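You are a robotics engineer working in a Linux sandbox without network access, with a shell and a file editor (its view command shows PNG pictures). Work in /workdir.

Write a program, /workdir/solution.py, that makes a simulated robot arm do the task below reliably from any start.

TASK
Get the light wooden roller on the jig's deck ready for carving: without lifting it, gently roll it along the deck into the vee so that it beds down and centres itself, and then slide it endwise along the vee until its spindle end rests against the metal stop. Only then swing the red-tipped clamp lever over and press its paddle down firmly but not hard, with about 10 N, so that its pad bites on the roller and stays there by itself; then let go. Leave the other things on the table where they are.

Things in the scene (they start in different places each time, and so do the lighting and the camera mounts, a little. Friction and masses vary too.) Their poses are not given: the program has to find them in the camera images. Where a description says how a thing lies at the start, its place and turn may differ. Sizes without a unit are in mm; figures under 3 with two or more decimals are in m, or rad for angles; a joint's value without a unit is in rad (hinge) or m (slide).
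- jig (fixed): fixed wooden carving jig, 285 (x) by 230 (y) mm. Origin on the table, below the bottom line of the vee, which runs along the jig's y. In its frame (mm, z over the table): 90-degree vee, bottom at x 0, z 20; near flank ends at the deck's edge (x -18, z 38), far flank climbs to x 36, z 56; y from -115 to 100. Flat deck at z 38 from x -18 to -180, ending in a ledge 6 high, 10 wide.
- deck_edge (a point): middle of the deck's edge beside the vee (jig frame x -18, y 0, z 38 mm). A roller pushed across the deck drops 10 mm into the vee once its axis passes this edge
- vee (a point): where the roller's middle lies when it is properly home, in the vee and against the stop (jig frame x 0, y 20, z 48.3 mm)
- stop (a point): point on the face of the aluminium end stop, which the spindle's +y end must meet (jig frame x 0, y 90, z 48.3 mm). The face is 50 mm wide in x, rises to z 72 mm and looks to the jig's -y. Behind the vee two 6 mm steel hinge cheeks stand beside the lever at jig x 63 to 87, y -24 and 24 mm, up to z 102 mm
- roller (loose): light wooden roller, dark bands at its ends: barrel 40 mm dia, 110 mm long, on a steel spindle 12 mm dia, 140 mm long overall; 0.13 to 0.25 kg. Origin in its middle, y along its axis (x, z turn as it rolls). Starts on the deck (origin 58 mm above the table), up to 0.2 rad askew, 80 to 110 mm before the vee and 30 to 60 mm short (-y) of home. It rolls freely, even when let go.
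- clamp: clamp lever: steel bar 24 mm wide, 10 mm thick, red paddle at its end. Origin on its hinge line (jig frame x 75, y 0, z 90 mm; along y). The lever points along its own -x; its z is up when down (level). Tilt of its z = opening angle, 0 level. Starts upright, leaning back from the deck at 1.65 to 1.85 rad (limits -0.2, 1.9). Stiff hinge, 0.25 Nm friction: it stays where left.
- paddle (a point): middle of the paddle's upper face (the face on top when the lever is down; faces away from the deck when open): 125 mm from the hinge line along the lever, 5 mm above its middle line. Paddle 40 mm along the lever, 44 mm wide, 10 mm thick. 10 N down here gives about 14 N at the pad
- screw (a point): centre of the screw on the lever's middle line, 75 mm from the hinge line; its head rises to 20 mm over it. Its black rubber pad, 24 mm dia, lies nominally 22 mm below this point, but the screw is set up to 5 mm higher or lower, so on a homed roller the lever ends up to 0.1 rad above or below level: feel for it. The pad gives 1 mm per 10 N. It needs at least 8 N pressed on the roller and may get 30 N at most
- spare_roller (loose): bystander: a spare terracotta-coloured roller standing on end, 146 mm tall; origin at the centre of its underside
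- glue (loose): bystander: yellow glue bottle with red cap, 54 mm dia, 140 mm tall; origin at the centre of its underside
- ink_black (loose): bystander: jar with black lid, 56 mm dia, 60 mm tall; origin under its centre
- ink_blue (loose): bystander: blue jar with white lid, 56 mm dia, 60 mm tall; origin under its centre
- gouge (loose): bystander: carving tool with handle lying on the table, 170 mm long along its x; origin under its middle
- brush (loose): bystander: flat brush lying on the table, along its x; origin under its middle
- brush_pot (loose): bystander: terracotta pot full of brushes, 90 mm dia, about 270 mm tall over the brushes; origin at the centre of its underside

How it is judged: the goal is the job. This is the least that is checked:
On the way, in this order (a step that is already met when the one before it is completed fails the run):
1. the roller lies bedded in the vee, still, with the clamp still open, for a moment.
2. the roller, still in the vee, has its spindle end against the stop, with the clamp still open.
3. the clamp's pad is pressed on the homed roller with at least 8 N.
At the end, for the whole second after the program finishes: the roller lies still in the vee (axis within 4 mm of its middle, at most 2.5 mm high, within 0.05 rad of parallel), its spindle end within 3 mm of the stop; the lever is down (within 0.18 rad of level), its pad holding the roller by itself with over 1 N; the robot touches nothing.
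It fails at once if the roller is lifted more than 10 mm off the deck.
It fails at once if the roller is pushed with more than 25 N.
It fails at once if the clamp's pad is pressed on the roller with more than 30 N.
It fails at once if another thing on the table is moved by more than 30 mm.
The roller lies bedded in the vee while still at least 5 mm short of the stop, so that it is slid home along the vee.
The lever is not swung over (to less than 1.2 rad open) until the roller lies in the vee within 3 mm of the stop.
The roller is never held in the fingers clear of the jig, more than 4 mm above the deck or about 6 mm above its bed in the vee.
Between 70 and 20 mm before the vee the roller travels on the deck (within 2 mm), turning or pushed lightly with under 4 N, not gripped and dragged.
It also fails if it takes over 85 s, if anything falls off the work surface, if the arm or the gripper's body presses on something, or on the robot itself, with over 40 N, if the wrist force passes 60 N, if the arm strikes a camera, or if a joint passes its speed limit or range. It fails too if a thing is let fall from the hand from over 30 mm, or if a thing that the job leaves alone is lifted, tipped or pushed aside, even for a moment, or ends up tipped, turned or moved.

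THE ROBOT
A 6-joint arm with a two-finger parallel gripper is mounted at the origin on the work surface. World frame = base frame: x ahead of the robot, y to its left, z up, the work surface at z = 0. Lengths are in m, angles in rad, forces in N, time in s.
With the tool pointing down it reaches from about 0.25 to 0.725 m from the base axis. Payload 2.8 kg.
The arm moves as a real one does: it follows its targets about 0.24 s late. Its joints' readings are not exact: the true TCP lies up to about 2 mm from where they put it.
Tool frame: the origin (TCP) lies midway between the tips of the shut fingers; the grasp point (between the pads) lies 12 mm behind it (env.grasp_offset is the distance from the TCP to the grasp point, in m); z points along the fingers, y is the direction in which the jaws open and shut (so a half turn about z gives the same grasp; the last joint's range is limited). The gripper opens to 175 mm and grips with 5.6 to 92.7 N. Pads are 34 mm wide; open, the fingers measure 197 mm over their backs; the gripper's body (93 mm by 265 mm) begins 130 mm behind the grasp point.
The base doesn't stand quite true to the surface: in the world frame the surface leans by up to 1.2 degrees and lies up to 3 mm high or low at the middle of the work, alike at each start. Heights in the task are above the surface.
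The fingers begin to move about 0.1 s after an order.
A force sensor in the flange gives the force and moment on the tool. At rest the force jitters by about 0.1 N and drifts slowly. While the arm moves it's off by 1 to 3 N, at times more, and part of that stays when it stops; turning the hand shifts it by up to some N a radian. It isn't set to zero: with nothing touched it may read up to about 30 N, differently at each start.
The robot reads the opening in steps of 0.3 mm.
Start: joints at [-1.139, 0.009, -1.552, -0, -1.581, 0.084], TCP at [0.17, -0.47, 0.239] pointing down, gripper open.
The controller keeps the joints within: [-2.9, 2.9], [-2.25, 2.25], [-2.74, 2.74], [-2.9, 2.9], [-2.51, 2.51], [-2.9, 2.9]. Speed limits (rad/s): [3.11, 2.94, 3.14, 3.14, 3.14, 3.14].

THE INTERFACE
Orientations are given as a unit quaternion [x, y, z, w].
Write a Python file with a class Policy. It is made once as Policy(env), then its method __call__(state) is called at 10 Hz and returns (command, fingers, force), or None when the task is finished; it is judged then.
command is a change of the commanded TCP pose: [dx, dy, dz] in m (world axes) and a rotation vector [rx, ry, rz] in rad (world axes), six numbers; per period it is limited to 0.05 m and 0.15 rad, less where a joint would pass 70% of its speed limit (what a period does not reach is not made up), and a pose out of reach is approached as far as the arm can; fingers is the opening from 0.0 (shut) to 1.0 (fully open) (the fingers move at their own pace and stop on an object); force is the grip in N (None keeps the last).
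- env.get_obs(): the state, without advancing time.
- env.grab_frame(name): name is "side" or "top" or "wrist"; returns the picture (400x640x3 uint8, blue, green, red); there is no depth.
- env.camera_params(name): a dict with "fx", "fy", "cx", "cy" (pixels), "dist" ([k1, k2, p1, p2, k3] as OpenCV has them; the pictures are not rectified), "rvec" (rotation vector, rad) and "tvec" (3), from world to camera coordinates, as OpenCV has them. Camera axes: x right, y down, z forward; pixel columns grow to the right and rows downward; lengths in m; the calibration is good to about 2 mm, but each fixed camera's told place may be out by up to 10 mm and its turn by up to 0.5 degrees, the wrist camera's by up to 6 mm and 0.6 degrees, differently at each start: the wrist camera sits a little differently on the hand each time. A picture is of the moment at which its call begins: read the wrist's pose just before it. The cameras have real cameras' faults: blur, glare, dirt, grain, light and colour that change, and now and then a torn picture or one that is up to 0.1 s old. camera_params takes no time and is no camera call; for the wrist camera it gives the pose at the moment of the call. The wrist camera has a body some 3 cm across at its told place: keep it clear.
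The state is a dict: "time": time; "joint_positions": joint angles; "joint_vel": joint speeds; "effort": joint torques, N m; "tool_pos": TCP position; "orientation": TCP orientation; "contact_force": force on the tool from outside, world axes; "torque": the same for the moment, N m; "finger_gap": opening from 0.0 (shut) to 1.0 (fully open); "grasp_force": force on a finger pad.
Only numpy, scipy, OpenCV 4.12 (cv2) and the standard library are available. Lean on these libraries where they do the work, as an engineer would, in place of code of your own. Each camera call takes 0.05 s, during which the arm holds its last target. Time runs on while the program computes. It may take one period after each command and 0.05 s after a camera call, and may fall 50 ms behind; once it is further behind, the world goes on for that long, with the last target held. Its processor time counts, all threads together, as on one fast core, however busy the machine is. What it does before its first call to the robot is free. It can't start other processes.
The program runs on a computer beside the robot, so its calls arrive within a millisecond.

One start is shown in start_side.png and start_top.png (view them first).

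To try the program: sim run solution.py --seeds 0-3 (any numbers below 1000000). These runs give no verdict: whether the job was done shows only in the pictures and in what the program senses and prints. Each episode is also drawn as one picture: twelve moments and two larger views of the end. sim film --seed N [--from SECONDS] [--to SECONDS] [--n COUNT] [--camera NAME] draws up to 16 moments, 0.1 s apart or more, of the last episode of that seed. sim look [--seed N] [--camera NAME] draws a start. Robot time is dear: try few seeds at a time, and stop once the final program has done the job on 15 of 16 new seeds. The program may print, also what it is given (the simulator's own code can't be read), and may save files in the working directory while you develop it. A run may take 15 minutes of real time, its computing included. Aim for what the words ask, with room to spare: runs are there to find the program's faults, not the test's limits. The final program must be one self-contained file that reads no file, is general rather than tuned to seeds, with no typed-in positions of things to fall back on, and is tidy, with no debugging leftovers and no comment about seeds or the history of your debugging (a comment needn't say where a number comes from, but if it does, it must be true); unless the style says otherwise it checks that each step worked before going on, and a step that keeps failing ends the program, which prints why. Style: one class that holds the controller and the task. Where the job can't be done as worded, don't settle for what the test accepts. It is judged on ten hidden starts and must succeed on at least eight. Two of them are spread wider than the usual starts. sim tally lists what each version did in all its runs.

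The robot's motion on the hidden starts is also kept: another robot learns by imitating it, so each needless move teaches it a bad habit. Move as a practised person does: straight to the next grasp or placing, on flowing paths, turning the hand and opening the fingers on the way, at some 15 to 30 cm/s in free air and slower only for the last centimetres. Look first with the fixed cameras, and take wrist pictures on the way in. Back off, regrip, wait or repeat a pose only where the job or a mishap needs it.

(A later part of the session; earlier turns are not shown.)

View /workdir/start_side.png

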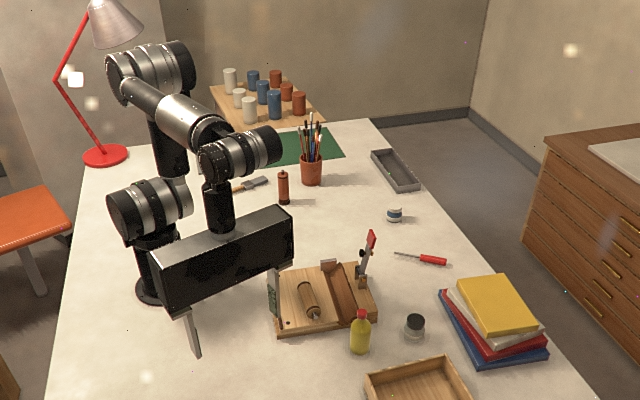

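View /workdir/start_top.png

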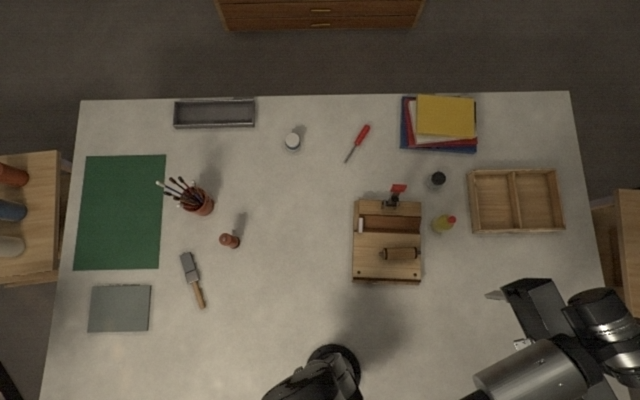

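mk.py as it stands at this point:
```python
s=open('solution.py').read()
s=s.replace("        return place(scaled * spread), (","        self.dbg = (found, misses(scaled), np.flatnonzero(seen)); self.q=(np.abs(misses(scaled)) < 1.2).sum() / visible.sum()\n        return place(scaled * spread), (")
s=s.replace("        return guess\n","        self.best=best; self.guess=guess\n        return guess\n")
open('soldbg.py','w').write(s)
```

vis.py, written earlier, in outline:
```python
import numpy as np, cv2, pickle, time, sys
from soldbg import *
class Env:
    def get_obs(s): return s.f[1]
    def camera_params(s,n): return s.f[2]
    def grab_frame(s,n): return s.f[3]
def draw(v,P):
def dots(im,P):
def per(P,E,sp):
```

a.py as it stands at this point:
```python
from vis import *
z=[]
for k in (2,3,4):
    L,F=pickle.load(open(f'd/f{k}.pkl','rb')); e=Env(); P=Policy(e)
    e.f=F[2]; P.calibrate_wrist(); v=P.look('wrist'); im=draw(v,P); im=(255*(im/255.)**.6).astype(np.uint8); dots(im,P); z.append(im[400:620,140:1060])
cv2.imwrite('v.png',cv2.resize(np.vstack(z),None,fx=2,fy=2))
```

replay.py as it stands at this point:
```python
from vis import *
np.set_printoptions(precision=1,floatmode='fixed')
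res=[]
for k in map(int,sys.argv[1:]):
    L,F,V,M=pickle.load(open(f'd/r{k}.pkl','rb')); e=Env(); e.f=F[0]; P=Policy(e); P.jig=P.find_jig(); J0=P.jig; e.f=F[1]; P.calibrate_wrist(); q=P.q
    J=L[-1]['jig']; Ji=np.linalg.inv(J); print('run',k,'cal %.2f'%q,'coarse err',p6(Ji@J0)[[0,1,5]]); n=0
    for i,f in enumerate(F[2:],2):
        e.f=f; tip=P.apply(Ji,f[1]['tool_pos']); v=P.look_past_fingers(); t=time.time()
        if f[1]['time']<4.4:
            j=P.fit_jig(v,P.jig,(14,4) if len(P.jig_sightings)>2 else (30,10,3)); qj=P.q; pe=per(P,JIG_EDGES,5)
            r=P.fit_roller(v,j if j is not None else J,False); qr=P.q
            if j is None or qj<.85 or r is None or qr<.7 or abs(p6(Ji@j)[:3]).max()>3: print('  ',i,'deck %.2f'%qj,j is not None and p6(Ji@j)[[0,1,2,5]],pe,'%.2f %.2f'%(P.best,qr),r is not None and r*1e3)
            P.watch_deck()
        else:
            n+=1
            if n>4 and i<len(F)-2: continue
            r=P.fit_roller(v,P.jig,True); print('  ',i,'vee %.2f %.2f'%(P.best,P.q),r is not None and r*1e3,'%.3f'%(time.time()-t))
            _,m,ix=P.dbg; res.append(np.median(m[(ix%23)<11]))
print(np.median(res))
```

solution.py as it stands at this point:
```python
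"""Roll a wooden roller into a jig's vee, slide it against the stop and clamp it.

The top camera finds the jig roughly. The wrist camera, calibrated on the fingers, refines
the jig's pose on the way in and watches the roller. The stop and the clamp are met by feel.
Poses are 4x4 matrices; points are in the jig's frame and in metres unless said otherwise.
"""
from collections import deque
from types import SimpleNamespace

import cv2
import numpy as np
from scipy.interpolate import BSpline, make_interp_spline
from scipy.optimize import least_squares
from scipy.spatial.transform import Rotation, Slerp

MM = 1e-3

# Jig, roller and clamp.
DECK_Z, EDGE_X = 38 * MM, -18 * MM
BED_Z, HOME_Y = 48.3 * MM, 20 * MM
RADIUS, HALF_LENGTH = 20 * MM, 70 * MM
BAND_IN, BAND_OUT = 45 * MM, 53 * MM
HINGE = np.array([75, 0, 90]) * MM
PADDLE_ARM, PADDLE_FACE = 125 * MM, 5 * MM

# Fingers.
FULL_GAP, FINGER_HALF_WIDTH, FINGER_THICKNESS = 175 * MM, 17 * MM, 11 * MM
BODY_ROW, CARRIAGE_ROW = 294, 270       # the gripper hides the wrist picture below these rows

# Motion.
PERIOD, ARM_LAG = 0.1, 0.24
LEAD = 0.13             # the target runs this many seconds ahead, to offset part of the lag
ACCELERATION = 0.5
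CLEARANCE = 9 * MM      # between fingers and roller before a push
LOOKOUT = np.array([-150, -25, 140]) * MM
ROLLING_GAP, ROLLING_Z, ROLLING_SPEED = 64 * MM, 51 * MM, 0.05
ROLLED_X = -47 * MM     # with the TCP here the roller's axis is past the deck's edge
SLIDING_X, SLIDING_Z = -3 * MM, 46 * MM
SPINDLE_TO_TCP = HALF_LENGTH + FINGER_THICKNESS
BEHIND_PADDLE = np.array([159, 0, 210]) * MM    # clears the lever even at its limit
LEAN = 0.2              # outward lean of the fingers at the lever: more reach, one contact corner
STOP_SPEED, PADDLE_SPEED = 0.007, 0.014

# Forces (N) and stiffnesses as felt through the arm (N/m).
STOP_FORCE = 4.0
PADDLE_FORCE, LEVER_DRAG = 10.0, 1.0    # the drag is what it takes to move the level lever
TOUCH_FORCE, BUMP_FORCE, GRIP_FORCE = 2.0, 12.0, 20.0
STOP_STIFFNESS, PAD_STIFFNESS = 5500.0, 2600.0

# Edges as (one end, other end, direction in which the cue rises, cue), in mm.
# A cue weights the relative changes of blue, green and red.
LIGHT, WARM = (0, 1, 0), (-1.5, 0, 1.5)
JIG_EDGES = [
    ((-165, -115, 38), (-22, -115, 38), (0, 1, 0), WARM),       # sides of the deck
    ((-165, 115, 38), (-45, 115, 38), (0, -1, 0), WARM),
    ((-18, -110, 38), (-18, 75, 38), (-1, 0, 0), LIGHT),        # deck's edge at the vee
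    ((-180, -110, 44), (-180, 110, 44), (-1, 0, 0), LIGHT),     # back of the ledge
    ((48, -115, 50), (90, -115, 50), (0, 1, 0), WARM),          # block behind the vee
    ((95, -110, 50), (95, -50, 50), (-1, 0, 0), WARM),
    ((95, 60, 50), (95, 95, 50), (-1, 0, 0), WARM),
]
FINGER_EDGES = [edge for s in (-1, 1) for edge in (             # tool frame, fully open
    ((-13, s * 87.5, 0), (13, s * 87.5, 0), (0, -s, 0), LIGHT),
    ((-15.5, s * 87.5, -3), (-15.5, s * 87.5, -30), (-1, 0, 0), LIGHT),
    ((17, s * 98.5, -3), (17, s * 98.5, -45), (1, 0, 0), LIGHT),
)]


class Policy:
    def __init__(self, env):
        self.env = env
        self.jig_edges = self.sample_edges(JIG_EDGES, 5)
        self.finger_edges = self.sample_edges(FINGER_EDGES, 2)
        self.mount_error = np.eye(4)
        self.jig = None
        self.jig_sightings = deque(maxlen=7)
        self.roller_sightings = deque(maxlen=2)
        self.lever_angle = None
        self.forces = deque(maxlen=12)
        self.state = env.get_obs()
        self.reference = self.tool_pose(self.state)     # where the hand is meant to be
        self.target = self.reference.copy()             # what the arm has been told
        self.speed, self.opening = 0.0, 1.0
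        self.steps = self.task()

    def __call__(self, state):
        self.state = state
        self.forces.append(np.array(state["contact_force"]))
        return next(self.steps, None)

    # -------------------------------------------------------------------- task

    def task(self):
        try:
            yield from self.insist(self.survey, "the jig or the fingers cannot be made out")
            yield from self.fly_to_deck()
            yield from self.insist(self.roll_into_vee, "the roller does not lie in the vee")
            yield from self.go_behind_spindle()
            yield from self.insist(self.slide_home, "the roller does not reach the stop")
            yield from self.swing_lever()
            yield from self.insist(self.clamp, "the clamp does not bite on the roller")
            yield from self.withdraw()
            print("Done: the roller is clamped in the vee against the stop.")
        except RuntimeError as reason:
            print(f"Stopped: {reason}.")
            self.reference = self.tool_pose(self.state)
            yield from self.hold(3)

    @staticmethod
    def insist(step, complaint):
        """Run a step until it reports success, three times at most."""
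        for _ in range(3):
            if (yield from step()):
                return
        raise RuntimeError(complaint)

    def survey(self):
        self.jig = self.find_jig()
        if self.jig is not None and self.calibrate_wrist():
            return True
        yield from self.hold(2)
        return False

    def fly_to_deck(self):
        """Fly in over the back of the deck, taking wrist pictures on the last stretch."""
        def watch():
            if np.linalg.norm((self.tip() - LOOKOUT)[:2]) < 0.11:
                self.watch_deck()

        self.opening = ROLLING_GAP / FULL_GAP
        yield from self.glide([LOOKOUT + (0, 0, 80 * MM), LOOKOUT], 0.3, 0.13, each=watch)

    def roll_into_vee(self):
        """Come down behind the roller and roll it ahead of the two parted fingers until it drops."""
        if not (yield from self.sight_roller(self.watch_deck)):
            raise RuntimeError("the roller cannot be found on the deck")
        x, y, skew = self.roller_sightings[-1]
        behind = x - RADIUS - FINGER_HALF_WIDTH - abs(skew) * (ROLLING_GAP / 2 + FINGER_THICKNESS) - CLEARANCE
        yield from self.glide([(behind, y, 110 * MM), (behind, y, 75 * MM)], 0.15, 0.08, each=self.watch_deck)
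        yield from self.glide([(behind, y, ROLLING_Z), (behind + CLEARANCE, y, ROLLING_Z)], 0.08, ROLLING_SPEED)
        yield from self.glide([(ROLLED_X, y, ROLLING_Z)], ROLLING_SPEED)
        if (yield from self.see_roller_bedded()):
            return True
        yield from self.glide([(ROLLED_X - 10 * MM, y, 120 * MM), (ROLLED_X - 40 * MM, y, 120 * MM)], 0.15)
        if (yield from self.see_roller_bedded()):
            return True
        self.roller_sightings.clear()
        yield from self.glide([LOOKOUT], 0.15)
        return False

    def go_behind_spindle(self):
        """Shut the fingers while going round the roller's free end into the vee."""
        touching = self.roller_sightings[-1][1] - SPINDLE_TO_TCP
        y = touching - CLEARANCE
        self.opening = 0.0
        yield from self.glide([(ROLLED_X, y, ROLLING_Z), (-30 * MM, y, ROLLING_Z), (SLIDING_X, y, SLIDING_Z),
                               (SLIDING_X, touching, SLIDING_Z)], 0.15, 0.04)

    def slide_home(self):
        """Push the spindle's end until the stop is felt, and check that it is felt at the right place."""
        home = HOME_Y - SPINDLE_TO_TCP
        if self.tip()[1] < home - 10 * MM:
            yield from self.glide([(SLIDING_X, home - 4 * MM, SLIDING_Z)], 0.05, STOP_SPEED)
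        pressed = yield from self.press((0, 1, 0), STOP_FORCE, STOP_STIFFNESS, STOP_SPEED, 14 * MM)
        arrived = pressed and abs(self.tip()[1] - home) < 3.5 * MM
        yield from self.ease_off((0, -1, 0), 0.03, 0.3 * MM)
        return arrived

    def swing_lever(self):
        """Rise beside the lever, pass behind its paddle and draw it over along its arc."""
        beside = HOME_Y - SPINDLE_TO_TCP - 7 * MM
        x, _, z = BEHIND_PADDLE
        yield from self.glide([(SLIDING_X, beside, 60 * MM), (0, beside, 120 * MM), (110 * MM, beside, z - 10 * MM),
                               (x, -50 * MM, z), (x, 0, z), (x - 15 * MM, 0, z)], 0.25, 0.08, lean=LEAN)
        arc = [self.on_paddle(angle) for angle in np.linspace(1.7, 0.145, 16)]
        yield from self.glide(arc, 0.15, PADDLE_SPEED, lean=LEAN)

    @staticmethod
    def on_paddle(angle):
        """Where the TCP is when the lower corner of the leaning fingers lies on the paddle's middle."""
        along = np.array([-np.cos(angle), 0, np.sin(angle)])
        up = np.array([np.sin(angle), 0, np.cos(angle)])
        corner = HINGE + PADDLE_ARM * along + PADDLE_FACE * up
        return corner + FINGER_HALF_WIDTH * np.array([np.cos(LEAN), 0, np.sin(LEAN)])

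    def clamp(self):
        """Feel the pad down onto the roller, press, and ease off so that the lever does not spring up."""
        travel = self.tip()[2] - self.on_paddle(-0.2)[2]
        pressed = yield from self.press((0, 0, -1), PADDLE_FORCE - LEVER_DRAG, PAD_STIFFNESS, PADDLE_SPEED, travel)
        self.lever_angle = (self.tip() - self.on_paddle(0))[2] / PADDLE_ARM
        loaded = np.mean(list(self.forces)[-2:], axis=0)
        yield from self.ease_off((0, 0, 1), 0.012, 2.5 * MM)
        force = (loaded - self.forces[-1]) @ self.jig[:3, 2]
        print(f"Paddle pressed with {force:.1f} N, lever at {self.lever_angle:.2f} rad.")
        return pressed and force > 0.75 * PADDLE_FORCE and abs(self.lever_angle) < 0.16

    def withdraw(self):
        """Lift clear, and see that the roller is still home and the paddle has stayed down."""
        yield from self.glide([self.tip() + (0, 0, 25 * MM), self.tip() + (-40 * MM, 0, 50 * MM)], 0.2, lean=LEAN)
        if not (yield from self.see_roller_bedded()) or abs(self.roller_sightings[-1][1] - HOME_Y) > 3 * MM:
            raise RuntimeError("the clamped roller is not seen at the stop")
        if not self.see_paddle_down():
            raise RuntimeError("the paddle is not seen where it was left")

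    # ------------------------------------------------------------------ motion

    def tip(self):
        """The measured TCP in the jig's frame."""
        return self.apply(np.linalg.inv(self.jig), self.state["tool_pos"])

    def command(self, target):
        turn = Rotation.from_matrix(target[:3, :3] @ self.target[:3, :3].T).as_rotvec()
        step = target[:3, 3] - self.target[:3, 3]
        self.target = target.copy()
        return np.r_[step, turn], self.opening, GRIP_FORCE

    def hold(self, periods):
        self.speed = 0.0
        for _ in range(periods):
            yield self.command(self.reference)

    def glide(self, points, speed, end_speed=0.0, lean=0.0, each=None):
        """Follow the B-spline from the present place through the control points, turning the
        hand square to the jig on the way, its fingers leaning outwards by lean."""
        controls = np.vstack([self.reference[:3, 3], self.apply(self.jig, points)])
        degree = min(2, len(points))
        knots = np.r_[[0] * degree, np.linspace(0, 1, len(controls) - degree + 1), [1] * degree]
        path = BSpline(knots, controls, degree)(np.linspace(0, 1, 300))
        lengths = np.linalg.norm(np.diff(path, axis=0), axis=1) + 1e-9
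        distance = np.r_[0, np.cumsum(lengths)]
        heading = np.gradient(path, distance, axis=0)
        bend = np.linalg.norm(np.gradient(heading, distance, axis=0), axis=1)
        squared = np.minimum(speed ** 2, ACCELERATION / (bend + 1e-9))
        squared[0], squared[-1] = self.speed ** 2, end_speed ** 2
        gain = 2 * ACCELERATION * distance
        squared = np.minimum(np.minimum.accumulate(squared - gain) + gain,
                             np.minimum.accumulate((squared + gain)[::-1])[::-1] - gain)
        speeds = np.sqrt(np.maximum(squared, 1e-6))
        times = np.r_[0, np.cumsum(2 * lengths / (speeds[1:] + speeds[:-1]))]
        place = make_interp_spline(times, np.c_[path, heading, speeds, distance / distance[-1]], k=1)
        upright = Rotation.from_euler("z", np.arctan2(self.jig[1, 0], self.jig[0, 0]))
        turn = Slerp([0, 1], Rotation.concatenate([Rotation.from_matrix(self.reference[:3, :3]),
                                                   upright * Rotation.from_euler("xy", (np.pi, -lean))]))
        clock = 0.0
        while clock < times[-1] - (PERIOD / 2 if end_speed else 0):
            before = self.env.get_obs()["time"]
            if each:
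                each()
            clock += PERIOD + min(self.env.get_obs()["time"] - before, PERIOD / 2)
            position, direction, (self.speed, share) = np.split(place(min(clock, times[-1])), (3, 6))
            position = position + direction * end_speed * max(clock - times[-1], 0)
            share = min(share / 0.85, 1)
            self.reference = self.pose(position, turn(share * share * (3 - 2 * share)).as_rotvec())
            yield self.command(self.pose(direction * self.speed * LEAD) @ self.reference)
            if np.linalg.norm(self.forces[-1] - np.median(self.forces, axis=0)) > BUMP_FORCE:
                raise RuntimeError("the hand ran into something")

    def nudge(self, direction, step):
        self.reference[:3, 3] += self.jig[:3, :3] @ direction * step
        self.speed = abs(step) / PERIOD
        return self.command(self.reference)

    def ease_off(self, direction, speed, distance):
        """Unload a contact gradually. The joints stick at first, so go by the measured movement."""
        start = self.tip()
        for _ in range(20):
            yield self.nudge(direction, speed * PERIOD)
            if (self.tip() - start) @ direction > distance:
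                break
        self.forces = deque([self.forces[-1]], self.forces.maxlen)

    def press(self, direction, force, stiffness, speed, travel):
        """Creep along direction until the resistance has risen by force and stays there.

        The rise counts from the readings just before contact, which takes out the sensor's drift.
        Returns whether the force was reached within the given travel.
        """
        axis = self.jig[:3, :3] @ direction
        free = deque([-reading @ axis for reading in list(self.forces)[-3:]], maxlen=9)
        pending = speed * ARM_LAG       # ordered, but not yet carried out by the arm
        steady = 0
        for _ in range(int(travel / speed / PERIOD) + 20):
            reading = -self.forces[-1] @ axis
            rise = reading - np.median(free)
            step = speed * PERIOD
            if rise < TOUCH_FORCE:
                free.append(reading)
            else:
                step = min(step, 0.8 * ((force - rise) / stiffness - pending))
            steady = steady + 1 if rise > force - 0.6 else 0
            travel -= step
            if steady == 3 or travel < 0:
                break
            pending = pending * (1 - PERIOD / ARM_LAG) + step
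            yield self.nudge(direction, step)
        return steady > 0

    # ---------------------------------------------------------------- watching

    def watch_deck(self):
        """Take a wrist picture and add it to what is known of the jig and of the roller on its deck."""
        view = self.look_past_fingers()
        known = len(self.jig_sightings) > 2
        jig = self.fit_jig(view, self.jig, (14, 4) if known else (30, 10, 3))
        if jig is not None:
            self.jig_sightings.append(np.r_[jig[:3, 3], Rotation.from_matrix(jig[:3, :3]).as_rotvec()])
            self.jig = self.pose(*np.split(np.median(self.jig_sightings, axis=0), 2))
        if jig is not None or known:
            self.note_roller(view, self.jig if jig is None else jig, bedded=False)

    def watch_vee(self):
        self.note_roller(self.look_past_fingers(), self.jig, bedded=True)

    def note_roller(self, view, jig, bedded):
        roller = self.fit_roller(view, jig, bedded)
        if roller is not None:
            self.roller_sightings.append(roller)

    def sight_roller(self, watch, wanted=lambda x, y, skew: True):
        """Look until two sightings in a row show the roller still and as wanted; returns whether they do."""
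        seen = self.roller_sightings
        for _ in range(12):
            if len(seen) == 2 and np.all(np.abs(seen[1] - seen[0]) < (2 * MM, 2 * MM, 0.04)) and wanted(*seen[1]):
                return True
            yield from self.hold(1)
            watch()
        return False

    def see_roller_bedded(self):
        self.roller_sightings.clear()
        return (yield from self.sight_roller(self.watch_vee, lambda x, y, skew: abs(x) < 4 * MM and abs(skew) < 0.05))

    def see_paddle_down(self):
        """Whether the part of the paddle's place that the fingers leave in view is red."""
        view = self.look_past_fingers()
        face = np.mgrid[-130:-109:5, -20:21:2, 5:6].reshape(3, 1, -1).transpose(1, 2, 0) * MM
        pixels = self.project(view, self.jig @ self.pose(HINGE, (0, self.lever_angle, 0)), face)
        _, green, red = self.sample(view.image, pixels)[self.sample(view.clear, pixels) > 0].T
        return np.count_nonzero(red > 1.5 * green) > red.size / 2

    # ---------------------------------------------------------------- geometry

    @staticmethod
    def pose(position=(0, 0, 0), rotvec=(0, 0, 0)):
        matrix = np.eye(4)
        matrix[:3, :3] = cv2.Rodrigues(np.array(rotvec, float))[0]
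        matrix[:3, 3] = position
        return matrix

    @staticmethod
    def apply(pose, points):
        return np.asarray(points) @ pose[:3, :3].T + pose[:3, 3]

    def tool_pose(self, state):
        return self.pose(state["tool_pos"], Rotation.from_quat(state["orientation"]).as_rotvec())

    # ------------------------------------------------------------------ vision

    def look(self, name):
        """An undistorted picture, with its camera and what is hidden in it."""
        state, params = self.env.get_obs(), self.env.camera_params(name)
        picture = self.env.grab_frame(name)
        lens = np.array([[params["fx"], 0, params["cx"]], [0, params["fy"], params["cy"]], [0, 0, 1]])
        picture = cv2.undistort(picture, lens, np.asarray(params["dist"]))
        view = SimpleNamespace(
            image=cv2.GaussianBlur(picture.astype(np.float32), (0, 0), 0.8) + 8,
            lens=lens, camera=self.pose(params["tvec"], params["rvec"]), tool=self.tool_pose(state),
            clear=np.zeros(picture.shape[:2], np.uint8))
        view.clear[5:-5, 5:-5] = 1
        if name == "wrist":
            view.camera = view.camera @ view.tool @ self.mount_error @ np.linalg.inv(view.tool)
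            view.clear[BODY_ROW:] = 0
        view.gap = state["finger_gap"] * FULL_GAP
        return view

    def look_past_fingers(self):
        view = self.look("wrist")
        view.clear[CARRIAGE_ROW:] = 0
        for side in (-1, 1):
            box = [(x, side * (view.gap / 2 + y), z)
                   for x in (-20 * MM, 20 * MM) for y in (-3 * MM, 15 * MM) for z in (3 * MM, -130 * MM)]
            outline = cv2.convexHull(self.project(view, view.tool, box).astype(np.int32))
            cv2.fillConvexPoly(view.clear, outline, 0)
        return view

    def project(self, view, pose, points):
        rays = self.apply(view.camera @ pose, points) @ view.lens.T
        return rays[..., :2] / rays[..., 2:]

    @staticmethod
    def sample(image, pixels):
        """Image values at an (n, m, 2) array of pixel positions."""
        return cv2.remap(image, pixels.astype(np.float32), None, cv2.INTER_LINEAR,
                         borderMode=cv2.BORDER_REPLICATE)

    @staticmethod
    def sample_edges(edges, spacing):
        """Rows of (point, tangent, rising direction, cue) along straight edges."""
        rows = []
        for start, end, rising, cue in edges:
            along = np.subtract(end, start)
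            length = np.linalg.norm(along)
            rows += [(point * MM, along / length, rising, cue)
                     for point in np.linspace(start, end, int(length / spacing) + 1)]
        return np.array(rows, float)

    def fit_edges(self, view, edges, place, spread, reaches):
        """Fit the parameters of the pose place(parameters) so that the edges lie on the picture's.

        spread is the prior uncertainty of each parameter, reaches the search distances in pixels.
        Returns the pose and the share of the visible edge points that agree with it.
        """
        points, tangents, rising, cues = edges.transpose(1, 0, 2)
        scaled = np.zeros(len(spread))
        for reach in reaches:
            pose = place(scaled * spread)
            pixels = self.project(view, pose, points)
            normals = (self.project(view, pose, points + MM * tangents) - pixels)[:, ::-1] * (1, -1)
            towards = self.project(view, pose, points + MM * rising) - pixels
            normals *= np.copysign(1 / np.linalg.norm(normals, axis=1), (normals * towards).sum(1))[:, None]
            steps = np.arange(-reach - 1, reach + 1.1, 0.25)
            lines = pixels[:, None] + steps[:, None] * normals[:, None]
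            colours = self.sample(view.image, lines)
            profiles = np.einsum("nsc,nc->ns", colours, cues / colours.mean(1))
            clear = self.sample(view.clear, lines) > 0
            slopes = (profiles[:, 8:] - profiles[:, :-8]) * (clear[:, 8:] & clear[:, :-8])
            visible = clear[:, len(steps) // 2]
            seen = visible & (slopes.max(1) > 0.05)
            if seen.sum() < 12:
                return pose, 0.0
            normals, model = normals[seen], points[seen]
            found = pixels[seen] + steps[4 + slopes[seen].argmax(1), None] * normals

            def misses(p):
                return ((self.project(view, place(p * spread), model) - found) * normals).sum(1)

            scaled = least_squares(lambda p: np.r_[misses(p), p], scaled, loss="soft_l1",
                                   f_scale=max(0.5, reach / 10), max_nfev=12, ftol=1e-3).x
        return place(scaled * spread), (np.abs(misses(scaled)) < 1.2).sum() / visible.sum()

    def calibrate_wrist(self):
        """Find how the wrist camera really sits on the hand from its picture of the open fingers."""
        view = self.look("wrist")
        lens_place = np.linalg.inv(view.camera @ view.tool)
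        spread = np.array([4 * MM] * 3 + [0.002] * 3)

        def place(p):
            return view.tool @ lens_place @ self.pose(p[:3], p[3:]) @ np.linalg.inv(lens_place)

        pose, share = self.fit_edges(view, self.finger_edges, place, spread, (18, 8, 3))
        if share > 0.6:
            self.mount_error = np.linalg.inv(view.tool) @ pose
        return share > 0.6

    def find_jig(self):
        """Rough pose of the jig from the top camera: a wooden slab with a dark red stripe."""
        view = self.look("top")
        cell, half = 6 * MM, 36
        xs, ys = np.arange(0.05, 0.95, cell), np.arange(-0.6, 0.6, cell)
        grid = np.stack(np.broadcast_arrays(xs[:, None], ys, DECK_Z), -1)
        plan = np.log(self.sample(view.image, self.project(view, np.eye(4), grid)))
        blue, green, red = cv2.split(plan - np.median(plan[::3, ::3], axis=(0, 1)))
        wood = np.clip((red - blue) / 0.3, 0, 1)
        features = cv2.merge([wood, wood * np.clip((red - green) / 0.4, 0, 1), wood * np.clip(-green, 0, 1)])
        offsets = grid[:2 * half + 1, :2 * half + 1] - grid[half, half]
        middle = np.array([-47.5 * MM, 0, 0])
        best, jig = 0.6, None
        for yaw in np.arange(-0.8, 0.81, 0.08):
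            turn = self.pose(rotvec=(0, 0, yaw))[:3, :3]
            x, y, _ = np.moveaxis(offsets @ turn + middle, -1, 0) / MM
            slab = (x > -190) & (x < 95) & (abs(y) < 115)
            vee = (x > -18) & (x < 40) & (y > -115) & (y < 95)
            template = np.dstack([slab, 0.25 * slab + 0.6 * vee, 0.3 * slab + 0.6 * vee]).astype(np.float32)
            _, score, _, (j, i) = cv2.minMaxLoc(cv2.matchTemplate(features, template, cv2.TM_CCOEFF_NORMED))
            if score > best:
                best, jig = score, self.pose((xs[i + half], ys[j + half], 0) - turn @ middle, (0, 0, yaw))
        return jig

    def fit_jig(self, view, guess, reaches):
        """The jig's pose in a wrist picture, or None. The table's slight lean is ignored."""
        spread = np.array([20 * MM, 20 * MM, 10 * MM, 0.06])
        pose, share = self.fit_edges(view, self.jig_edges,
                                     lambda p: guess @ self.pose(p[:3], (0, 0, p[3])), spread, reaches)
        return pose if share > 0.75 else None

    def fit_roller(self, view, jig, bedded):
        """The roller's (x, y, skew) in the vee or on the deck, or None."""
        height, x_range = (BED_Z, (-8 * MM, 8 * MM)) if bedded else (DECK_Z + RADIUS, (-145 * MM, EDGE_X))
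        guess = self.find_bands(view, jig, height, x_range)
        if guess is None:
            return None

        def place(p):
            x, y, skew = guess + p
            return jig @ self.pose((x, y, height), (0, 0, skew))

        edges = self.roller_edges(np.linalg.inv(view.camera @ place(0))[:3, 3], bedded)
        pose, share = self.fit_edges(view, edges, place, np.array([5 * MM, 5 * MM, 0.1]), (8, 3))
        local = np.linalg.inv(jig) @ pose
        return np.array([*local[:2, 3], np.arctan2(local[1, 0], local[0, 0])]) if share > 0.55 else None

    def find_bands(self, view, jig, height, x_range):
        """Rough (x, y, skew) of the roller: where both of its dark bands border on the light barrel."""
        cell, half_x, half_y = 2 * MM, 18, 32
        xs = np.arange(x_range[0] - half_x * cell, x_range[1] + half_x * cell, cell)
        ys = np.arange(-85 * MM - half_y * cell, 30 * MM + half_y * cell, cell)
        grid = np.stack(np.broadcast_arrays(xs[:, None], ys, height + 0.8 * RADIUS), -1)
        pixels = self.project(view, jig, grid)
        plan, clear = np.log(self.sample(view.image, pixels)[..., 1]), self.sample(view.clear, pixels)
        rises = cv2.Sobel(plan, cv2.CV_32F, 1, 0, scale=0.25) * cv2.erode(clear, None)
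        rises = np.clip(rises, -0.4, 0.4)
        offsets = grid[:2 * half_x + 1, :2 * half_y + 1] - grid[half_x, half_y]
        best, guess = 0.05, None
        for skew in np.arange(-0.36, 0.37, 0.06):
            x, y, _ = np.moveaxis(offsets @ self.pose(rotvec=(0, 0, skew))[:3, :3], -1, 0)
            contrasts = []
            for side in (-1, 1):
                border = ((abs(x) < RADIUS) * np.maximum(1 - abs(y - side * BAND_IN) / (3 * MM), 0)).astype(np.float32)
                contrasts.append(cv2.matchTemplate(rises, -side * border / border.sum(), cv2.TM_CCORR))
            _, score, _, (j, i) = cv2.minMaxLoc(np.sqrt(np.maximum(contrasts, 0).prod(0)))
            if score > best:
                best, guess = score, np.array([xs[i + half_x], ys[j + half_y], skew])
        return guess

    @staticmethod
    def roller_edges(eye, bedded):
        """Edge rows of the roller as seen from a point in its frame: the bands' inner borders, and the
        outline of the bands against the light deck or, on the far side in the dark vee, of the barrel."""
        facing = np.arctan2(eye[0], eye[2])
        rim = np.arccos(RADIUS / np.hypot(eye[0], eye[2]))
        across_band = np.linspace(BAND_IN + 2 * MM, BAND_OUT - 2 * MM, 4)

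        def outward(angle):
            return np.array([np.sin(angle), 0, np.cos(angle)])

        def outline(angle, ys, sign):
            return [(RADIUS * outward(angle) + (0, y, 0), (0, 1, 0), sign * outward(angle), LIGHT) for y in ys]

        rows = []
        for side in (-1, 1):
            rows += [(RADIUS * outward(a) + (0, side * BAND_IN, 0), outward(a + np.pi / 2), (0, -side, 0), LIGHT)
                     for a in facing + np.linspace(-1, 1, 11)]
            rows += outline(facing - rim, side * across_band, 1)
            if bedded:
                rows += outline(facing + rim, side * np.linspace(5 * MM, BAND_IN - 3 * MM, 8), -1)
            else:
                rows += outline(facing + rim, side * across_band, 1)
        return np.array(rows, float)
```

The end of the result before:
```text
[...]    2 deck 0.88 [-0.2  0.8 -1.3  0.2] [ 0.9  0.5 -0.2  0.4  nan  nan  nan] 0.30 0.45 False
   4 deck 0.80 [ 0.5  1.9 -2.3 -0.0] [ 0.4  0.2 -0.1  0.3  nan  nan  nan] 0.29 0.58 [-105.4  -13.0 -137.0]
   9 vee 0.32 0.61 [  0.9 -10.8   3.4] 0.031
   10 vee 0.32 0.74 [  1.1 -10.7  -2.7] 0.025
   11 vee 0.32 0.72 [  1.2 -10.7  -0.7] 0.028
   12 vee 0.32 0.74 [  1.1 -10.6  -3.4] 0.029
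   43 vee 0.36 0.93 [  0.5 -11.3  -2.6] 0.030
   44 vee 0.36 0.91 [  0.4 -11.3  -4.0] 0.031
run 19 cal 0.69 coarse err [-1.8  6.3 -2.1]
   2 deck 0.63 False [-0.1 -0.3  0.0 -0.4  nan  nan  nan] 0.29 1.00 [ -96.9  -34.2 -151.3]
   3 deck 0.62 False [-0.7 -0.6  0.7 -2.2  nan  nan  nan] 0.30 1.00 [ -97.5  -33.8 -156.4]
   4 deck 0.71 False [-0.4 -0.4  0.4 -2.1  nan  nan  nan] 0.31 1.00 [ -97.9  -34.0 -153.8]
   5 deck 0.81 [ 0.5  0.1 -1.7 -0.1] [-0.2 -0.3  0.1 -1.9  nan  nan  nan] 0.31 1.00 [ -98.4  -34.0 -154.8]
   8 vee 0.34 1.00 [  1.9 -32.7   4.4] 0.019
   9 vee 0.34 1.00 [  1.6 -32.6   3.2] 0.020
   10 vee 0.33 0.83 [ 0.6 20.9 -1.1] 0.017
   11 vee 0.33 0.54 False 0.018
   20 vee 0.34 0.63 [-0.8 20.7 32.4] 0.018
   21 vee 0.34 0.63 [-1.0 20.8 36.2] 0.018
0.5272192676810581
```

```bash
cd /workdir; sed -i '/back of the ledge/d; s/share > 0.75 else None/share > 0.7 else None/; s/< 1.2).sum/< 1.5).sum/; s/^BAND_IN, BAND_OUT = 45 \* MM, 53/BAND_IN, BAND_OUT = 44.7 * MM, 53/' solution.py; python3 mk.py; python3 replay.py 6 7 8 9 10 12 13 14 15 16 17 18 19 | grep -v vee
cat > a.py <<'E'
from vis import *
z=[]
for k in (10,19,15,13):
    L,F,V,M=pickle.load(open(f'd/r{k}.pkl','rb')); e=Env(); e.f=F[1]; P=Policy(e)
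    P.calibrate_wrist(); print(P.q,p6(P.mount_error),per(P,FINGER_EDGES,2)); v=P.look('wrist'); im=draw(v,P); im=(255*(im/255.)**.6).astype(np.uint8); dots(im,P); z.append(im[390:620,140:1060])
cv2.imwrite('v.png',cv2.resize(np.vstack(z),None,fx=1.7,fy=1.7))
E
python3 a.py
```

View /workdir/v.png

```text
run 6 cal 1.00 coarse err [14.7  2.3  0.4]
   10 deck 1.00 [ 0.0  0.0  0.4 -0.0] [ 0.0 -0.0  0.0  nan  nan  nan] 0.30 0.53 [ -90.5  -18.6 -159.9]
run 7 cal 1.00 coarse err [-0.3  8.6 -1.9]
run 8 cal 1.00 coarse err [ 9.6 -8.0 -1.5]
   2 deck 0.97 [-0.9 -0.8  5.4  0.3] [ 0.0  0.0 -0.1  nan  nan  nan] 0.29 0.97 [-83.4 -12.6  92.9]
   3 deck 0.89 [-0.6  0.1  3.5  0.3] [0.0 0.0 0.0 nan nan nan] 0.31 0.97 [-83.9 -13.0  90.5]
run 9 cal 1.00 coarse err [  5.4 -11.9   2.0]
   2 deck 0.62 [-0.4  9.8  4.1  0.7] [-0.1  0.1  0.0  nan  nan  nan] 0.30 0.97 [-104.4  -25.5 -111.9]
run 10 cal 0.77 coarse err [-2.7 -2.6  2.0]
run 12 cal 1.00 coarse err [ 2.7 -6.3 -1.8]
   2 deck 0.91 [0.1 1.7 0.6 0.4] [ 0.0  0.0 -0.0  nan  nan  nan] 0.31 0.66 [-108.3  -29.1 -188.4]
   4 deck 0.97 [-0.1  0.4  0.3  0.1] [ 0.0  0.0 -0.0  nan  nan  nan] 0.34 0.66 [-108.2  -29.2 -184.6]
   5 deck 0.97 [-0.0 -0.2  0.2 -0.0] [-0.1 -0.0 -0.0  nan  nan  nan] 0.32 0.68 [-108.2  -29.2 -181.9]
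run 13 cal 1.00 coarse err [ 1.7 -8.4  0.4]
run 14 cal 1.00 coarse err [ 1.8 -8.6 -0.9]
run 15 cal 1.00 coarse err [ 3.1 -4.5 -0.1]
   2 deck 0.53 False [-0.6 -0.2 -0.0  nan  nan  nan] 0.15 0.32 False
   7 deck 0.75 [ 0.1 -0.5 -0.2  0.2] [ 0.0 -0.0 -0.3  nan  nan  nan] 0.25 0.84 [-79.6 -22.0 -62.5]
   8 deck 0.85 [ 3.0  1.0 -8.1  0.1] [-0.0 -0.0 -0.1  nan  nan  nan] 0.24 0.84 [-77.7 -21.8 -65.0]
run 16 cal 1.00 coarse err [12.0 -7.4 -1.4]
   2 deck 0.93 [ 1.1  3.4 -1.8  0.9] [-0.1 -0.0  0.0  nan  nan  nan] 0.24 0.97 [-87.9 -30.5  29.4]
run 17 cal 1.00 coarse err [ 0.2 -6.2 -1.8]
   2 deck 0.76 [-0.9  0.5  4.5  0.2] [ 0.0 -0.3 -0.0  nan  nan  nan] 0.30 1.00 [-93.4 -36.2 137.6]
run 18 cal 1.00 coarse err [-1.4 -2.0 -2.1]
   2 deck 0.93 [-1.0  0.4  0.8  0.6] [-0.0  0.0  0.0  nan  nan  nan] 0.30 0.66 [-103.2  -11.6 -175.3]
   3 deck 0.98 [-0.0  2.1 -1.4  0.5] [-0.0 -0.0 -0.0  nan  nan  nan] 0.28 0.66 [-105.2  -12.6 -152.2]
   4 deck 0.76 [ 0.2  1.6 -0.9 -0.0] [ 0.1 -0.1  0.0  nan  nan  nan] 0.28 0.58 [-105.0  -12.8 -140.4]
   7 deck 0.99 [-0.2  0.6 -0.3  0.2] [ 0.0  0.1 -0.0  nan  nan  nan] 0.28 0.66 [-104.9  -12.3 -147.8]
   8 deck 0.97 [-0.1  0.7 -0.2  0.2] [-0.0  0.1 -0.0  nan  nan  nan] 0.28 0.63 [-104.7  -12.2 -145.9]
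run 19 cal 0.69 coarse err [-1.8  6.3 -2.1]
   2 deck 0.60 False [ 0.2 -0.4 -0.0  nan  nan  nan] 0.28 0.92 [ -97.0  -34.3 -150.9]
0.9787101195637755
0.77 [-2.01  0.25  3.99  0.27 -0.01 -1.43] [-0.09  4.09  1.02  0.13 -0.37 -0.29]
0.69 [-5.68 -0.72 -4.73  0.17 -0.   -0.6 ] [ 0.15   nan  0.07 -0.12  2.94  0.22]
1.0 [-2.11  1.72 -4.8   0.05 -0.12 -0.2 ] [ 0.08 -0.29 -0.2  -0.07 -0.22 -0.11]
1.0 [-2.31 -1.07 -1.86  0.07 -0.2  -0.29] [ 0.01 -0.31 -0.06  0.01 -0.2  -0.28]
```

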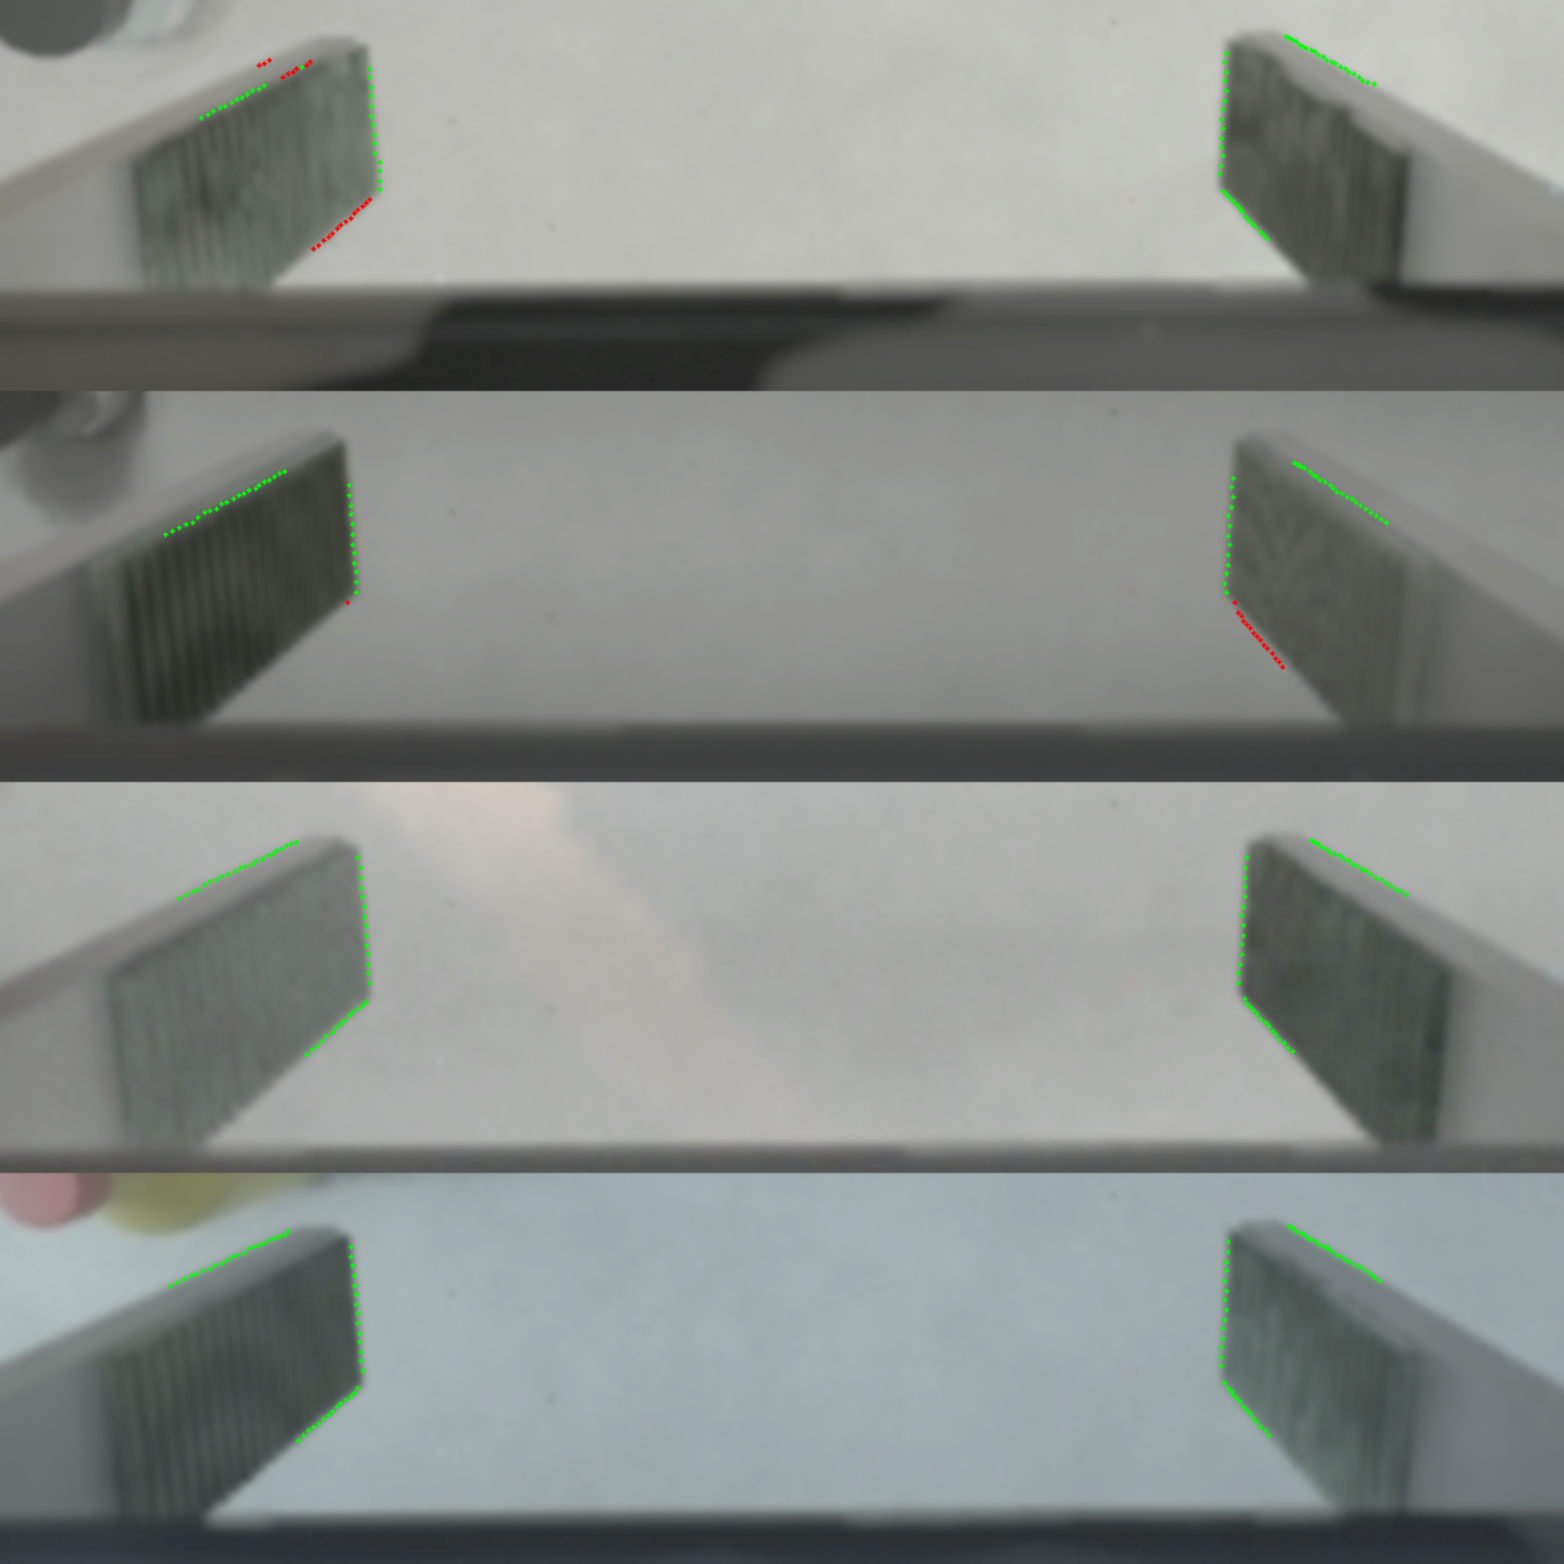

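```bash
cd /workdir; python3 - <<'E'
s=open('solution.py').read()
def rp(a,b):
    global s
    assert a in s,a
    s=s.replace(a,b)
rp("44.7 * MM","45.3 * MM")
a=s.index("FINGER_EDGES = "); b=s.index("class Policy")
s=s[:a]+'''PAD_EDGES = [edge for s in (-1, 1) for edge in (                # tool frame, fingers fully open
    ((-13, s * 87.5, 0), (13, s * 87.5, 0), (0, -s, 0), LIGHT),
    ((-15.7, s * 87.5, -3), (-15.7, s * 87.5, -40), (-1, 0, 0), LIGHT),
)]


'''+s[b:]
rp("self.finger_edges = self.sample_edges(FINGER_EDGES, 2)","self.pad_edges = self.sample_edges(PAD_EDGES, 2)")
rp("self.finger_edges","self.pad_edges")
rp("        self.mount_error = np.eye(4)\n","        self.mount_error, self.calibrated = np.eye(4), False\n")
rp('''        if share > 0.6:
            self.mount_error = np.linalg.inv(view.tool) @ pose
        return share > 0.6
''','''        if share > 0.85:
            self.mount_error, self.calibrated = np.linalg.inv(view.tool) @ pose, True
''')
rp("picture of the open fingers","picture of the open finger pads")
rp("the jig or the fingers cannot be made out","the top camera does not find the jig")
rp('''        if self.jig is not None and self.calibrate_wrist():
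            return True
        yield from self.hold(2)
        return False
''','''        if self.jig is None:
            yield from self.hold(3)
        return self.jig is not None
''')
a=s.index("    def fly_to_deck"); b=s.index("    def roll_into_vee")
s=s[:a]+'''    def fly_to_deck(self):
        """Fly in over the back of the deck, calibrating the wrist camera first and using it on the last stretch."""
        def watch():
            if not self.calibrated:
                self.calibrate_wrist()
                return
            self.opening = ROLLING_GAP / FULL_GAP
            if np.linalg.norm((self.tip() - LOOKOUT)[:2]) < 0.11:
                self.watch_deck()

        yield from self.glide([LOOKOUT + (0, 0, 80 * MM), LOOKOUT], 0.3, 0.13, each=watch)
        if not self.calibrated:
            raise RuntimeError("the wrist camera cannot make out the finger pads")

'''+s[b:]
open('solution.py','w').write(s)
E
python3 mk.py; sed -i 's/P.calibrate_wrist(); q=P.q/P.calibrate_wrist(); q=P.q; print(p6(P.mount_error),M[:3,3]*1e3,per(P,PAD_EDGES,2))/' replay.py; python3 replay.py 6 7 8 9 10 12 13 14 15 16 17 18 19 | awk '!/vee/ || $4<0.75'
```

```text
[-5.5  1.5  1.0 -0.1 -0.0  0.1] [-5.6  1.5  1.0] [ 0.0 -0.1  0.0 -0.2]
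run 6 cal 1.00 coarse err [14.7  2.3  0.4]
[-4.0 -4.0 -1.3  0.1 -0.0 -0.2] [-4.0 -4.0 -1.3] [ 0.1  0.0 -0.1 -0.0]
run 7 cal 1.00 coarse err [-0.3  8.6 -1.9]
   8 vee 0.33 0.70 [ -2.7 -26.8 -24.2] 0.023
[-4.8  1.1 -2.3  0.1 -0.0 -0.4] [-4.9  1.1 -2.3] [ 0.2  0.0 -0.1 -0.0]
run 8 cal 1.00 coarse err [ 9.6 -8.0 -1.5]
   2 deck 0.97 [-1.2 -1.0  5.2  0.2] [ 0.1  0.0 -0.1  nan  nan  nan] 0.30 0.97 [-83.4 -12.5  93.5]
   3 deck 0.91 [-0.9 -0.2  3.5  0.1] [ 0.2  0.0 -0.0  nan  nan  nan] 0.33 1.00 [-83.8 -13.0  91.1]
[-1.2 -0.2 -3.2  0.1 -0.0 -0.3] [-1.4 -0.1 -3.2] [-0.0  0.0  0.0 -0.1]
run 9 cal 1.00 coarse err [  5.4 -11.9   2.0]
   2 deck 0.64 [-0.7  9.3  4.0  0.6] [-0.1  0.2  0.0  nan  nan  nan] 0.29 0.97 [-104.4  -25.6 -111.5]
[-0.1  0.2  3.9  0.1 -0.0 -0.3] [-2.0  0.2  4.0] [ 0.1  0.0 -0.1  0.2]
run 10 cal 1.00 coarse err [-2.7 -2.6  2.0]
   2 deck 0.98 [-3.3  4.7  1.4  1.7] [-0.0  0.1  0.0  nan  nan  nan] 0.29 0.89 [ -89.9  -28.6 -126.7]
   3 deck 0.98 [-2.9  5.2 -0.4  1.6] [ 0.0 -0.0 -0.0  nan  nan  nan] 0.31 0.95 [ -90.8  -29.1 -133.2]
   4 deck 0.99 [-2.7  4.7 -0.8  1.4] [0.0 0.0 0.1 nan nan nan] 0.32 0.95 [ -90.9  -29.3 -126.9]
   5 deck 0.99 [-2.6  3.2 -0.7  1.1] [ 0.0 -0.0 -0.0  nan  nan  nan] 0.32 1.00 [ -90.6  -29.2 -125.3]
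   6 deck 1.00 [-2.3  3.1 -1.7  1.2] [ 0.0 -0.0 -0.0  nan  nan  nan] 0.32 1.00 [ -91.1  -29.1 -126.9]
   7 deck 1.00 [-2.1  3.2  0.0  1.1] [ 0.0 -0.1  0.0  nan  nan  nan] 0.32 1.00 [ -91.1  -29.1 -124.3]
   8 deck 1.00 [-2.1  3.3 -0.4  1.1] [ 0.0 -0.0 -0.0  nan  nan  nan] 0.32 1.00 [ -90.9  -29.2 -129.0]
   9 deck 1.00 [-2.1  3.2 -0.8  1.1] [ 0.0 -0.0 -0.0  nan  nan  nan] 0.32 1.00 [ -90.8  -29.3 -125.4]
[ 3.2  1.6  1.7 -0.0  0.0  0.1] [3.1 1.7 1.7] [-0.0  0.0 -0.0  0.0]
run 12 cal 1.00 coarse err [ 2.7 -6.3 -1.8]
[-2.2 -1.1 -1.9  0.1 -0.0 -0.3] [-2.3 -1.1 -1.9] [ 0.1 -0.0 -0.1 -0.0]
run 13 cal 1.00 coarse err [ 1.7 -8.4  0.4]
[-3.1 -1.4 -1.6 -0.1 -0.0  0.3] [-3.0 -1.3 -1.6] [-0.0 -0.0  0.1  0.1]
run 14 cal 1.00 coarse err [ 1.8 -8.6 -0.9]
[-2.1  1.7 -4.8  0.1 -0.0 -0.2] [-2.1  1.7 -4.8] [ 0.1  0.0 -0.0 -0.0]
run 15 cal 1.00 coarse err [ 3.1 -4.5 -0.1]
   2 deck 0.54 False [-0.5 -0.1 -0.1  nan  nan  nan] 0.16 0.37 False
   7 deck 0.80 [-0.2 -0.7 -0.2  0.1] [-0.0  0.0 -0.2  nan  nan  nan] 0.27 0.97 [-79.4 -21.9 -62.6]
   8 deck 0.85 [ 2.9  1.0 -8.2  0.0] [-0.0 -0.0 -0.1  nan  nan  nan] 0.25 0.89 [-77.5 -21.8 -63.2]
   11 vee 0.18 0.70 [ -0.6  18.2 -27.1] 0.020
   12 vee 0.16 0.72 [ -0.8  18.1 -30.7] 0.020
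   21 vee 0.17 0.65 [ -0.8  18.1 -36.3] 0.021
   22 vee 0.17 0.72 [ -0.5  18.2 -31.4] 0.023
[-1.0  2.9 -1.9 -0.0  0.0  0.0] [-0.9  2.9 -1.8] [ 0.0  0.0 -0.0 -0.0]
run 16 cal 1.00 coarse err [12.0 -7.4 -1.4]
   2 deck 0.91 [ 1.1  3.3 -2.0  0.9] [-0.1  0.0  0.0  nan  nan  nan] 0.26 1.00 [-87.8 -30.3  28.9]
[-4.6 -4.1  2.4  0.1 -0.0 -0.3] [-4.6 -4.1  2.4] [ 0.0  0.0 -0.1 -0.0]
run 17 cal 1.00 coarse err [ 0.2 -6.2 -1.8]
   2 deck 0.76 [-1.0  0.2  4.5  0.2] [-0.0 -0.3  0.0  nan  nan  nan] 0.31 1.00 [-93.3 -36.1 136.4]
   8 vee 0.36 0.74 [ -0.4 -32.9 -46.6] 0.027
   10 vee 0.36 0.67 [  0.1 -33.0 -29.8] 0.024
[-6.0  3.0  1.9 -0.1 -0.0  0.1] [-6.1  3.0  1.9] [-0.1  0.0  0.1  0.0]
run 18 cal 1.00 coarse err [-1.4 -2.0 -2.1]
   4 deck 0.77 [-0.1  1.5 -1.0 -0.1] [ 0.0 -0.1 -0.0  nan  nan  nan] 0.30 0.84 [-105.0  -13.1 -141.4]
[ 0.2 -0.9 -4.5  0.0 -0.0 -0.0] [-5.7 -0.7 -4.7] [-0.0 -0.0 -0.1 -0.0]
run 19 cal 1.00 coarse err [-1.8  6.3 -2.1]
   2 deck 0.63 False [ 0.2 -0.1 -0.0  nan  nan  nan] 0.31 1.00 [-103.5  -32.6 -139.8]
   3 deck 0.97 [-5.3  3.5 -1.3  0.8] [ 0.2 -0.0  0.0  nan  nan  nan] 0.32 1.00 [ -98.8  -34.2 -161.3]
   4 deck 0.98 [-5.4  3.0 -1.6  0.7] [-0.0 -0.0  0.0  nan  nan  nan] 0.32 1.00 [ -98.8  -34.3 -156.8]
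   5 deck 1.00 [-5.4  2.5 -2.1  0.6] [ 0.0 -0.1 -0.0  nan  nan  nan] 0.33 1.00 [ -98.8  -34.3 -158.0]
   6 deck 0.99 [-5.5  1.4 -1.7  0.4] [-0.1  0.0  0.0  nan  nan  nan] 0.32 1.00 [ -98.5  -34.1 -155.2]
   7 deck 1.00 [-5.5  0.9 -1.8  0.3] [ 0.0 -0.0 -0.0  nan  nan  nan] 0.33 0.97 [ -98.3  -34.3 -153.6]
   21 vee 0.32 0.67 [-0.8 18.2 28.2] 0.019
0.18223236367571266
```

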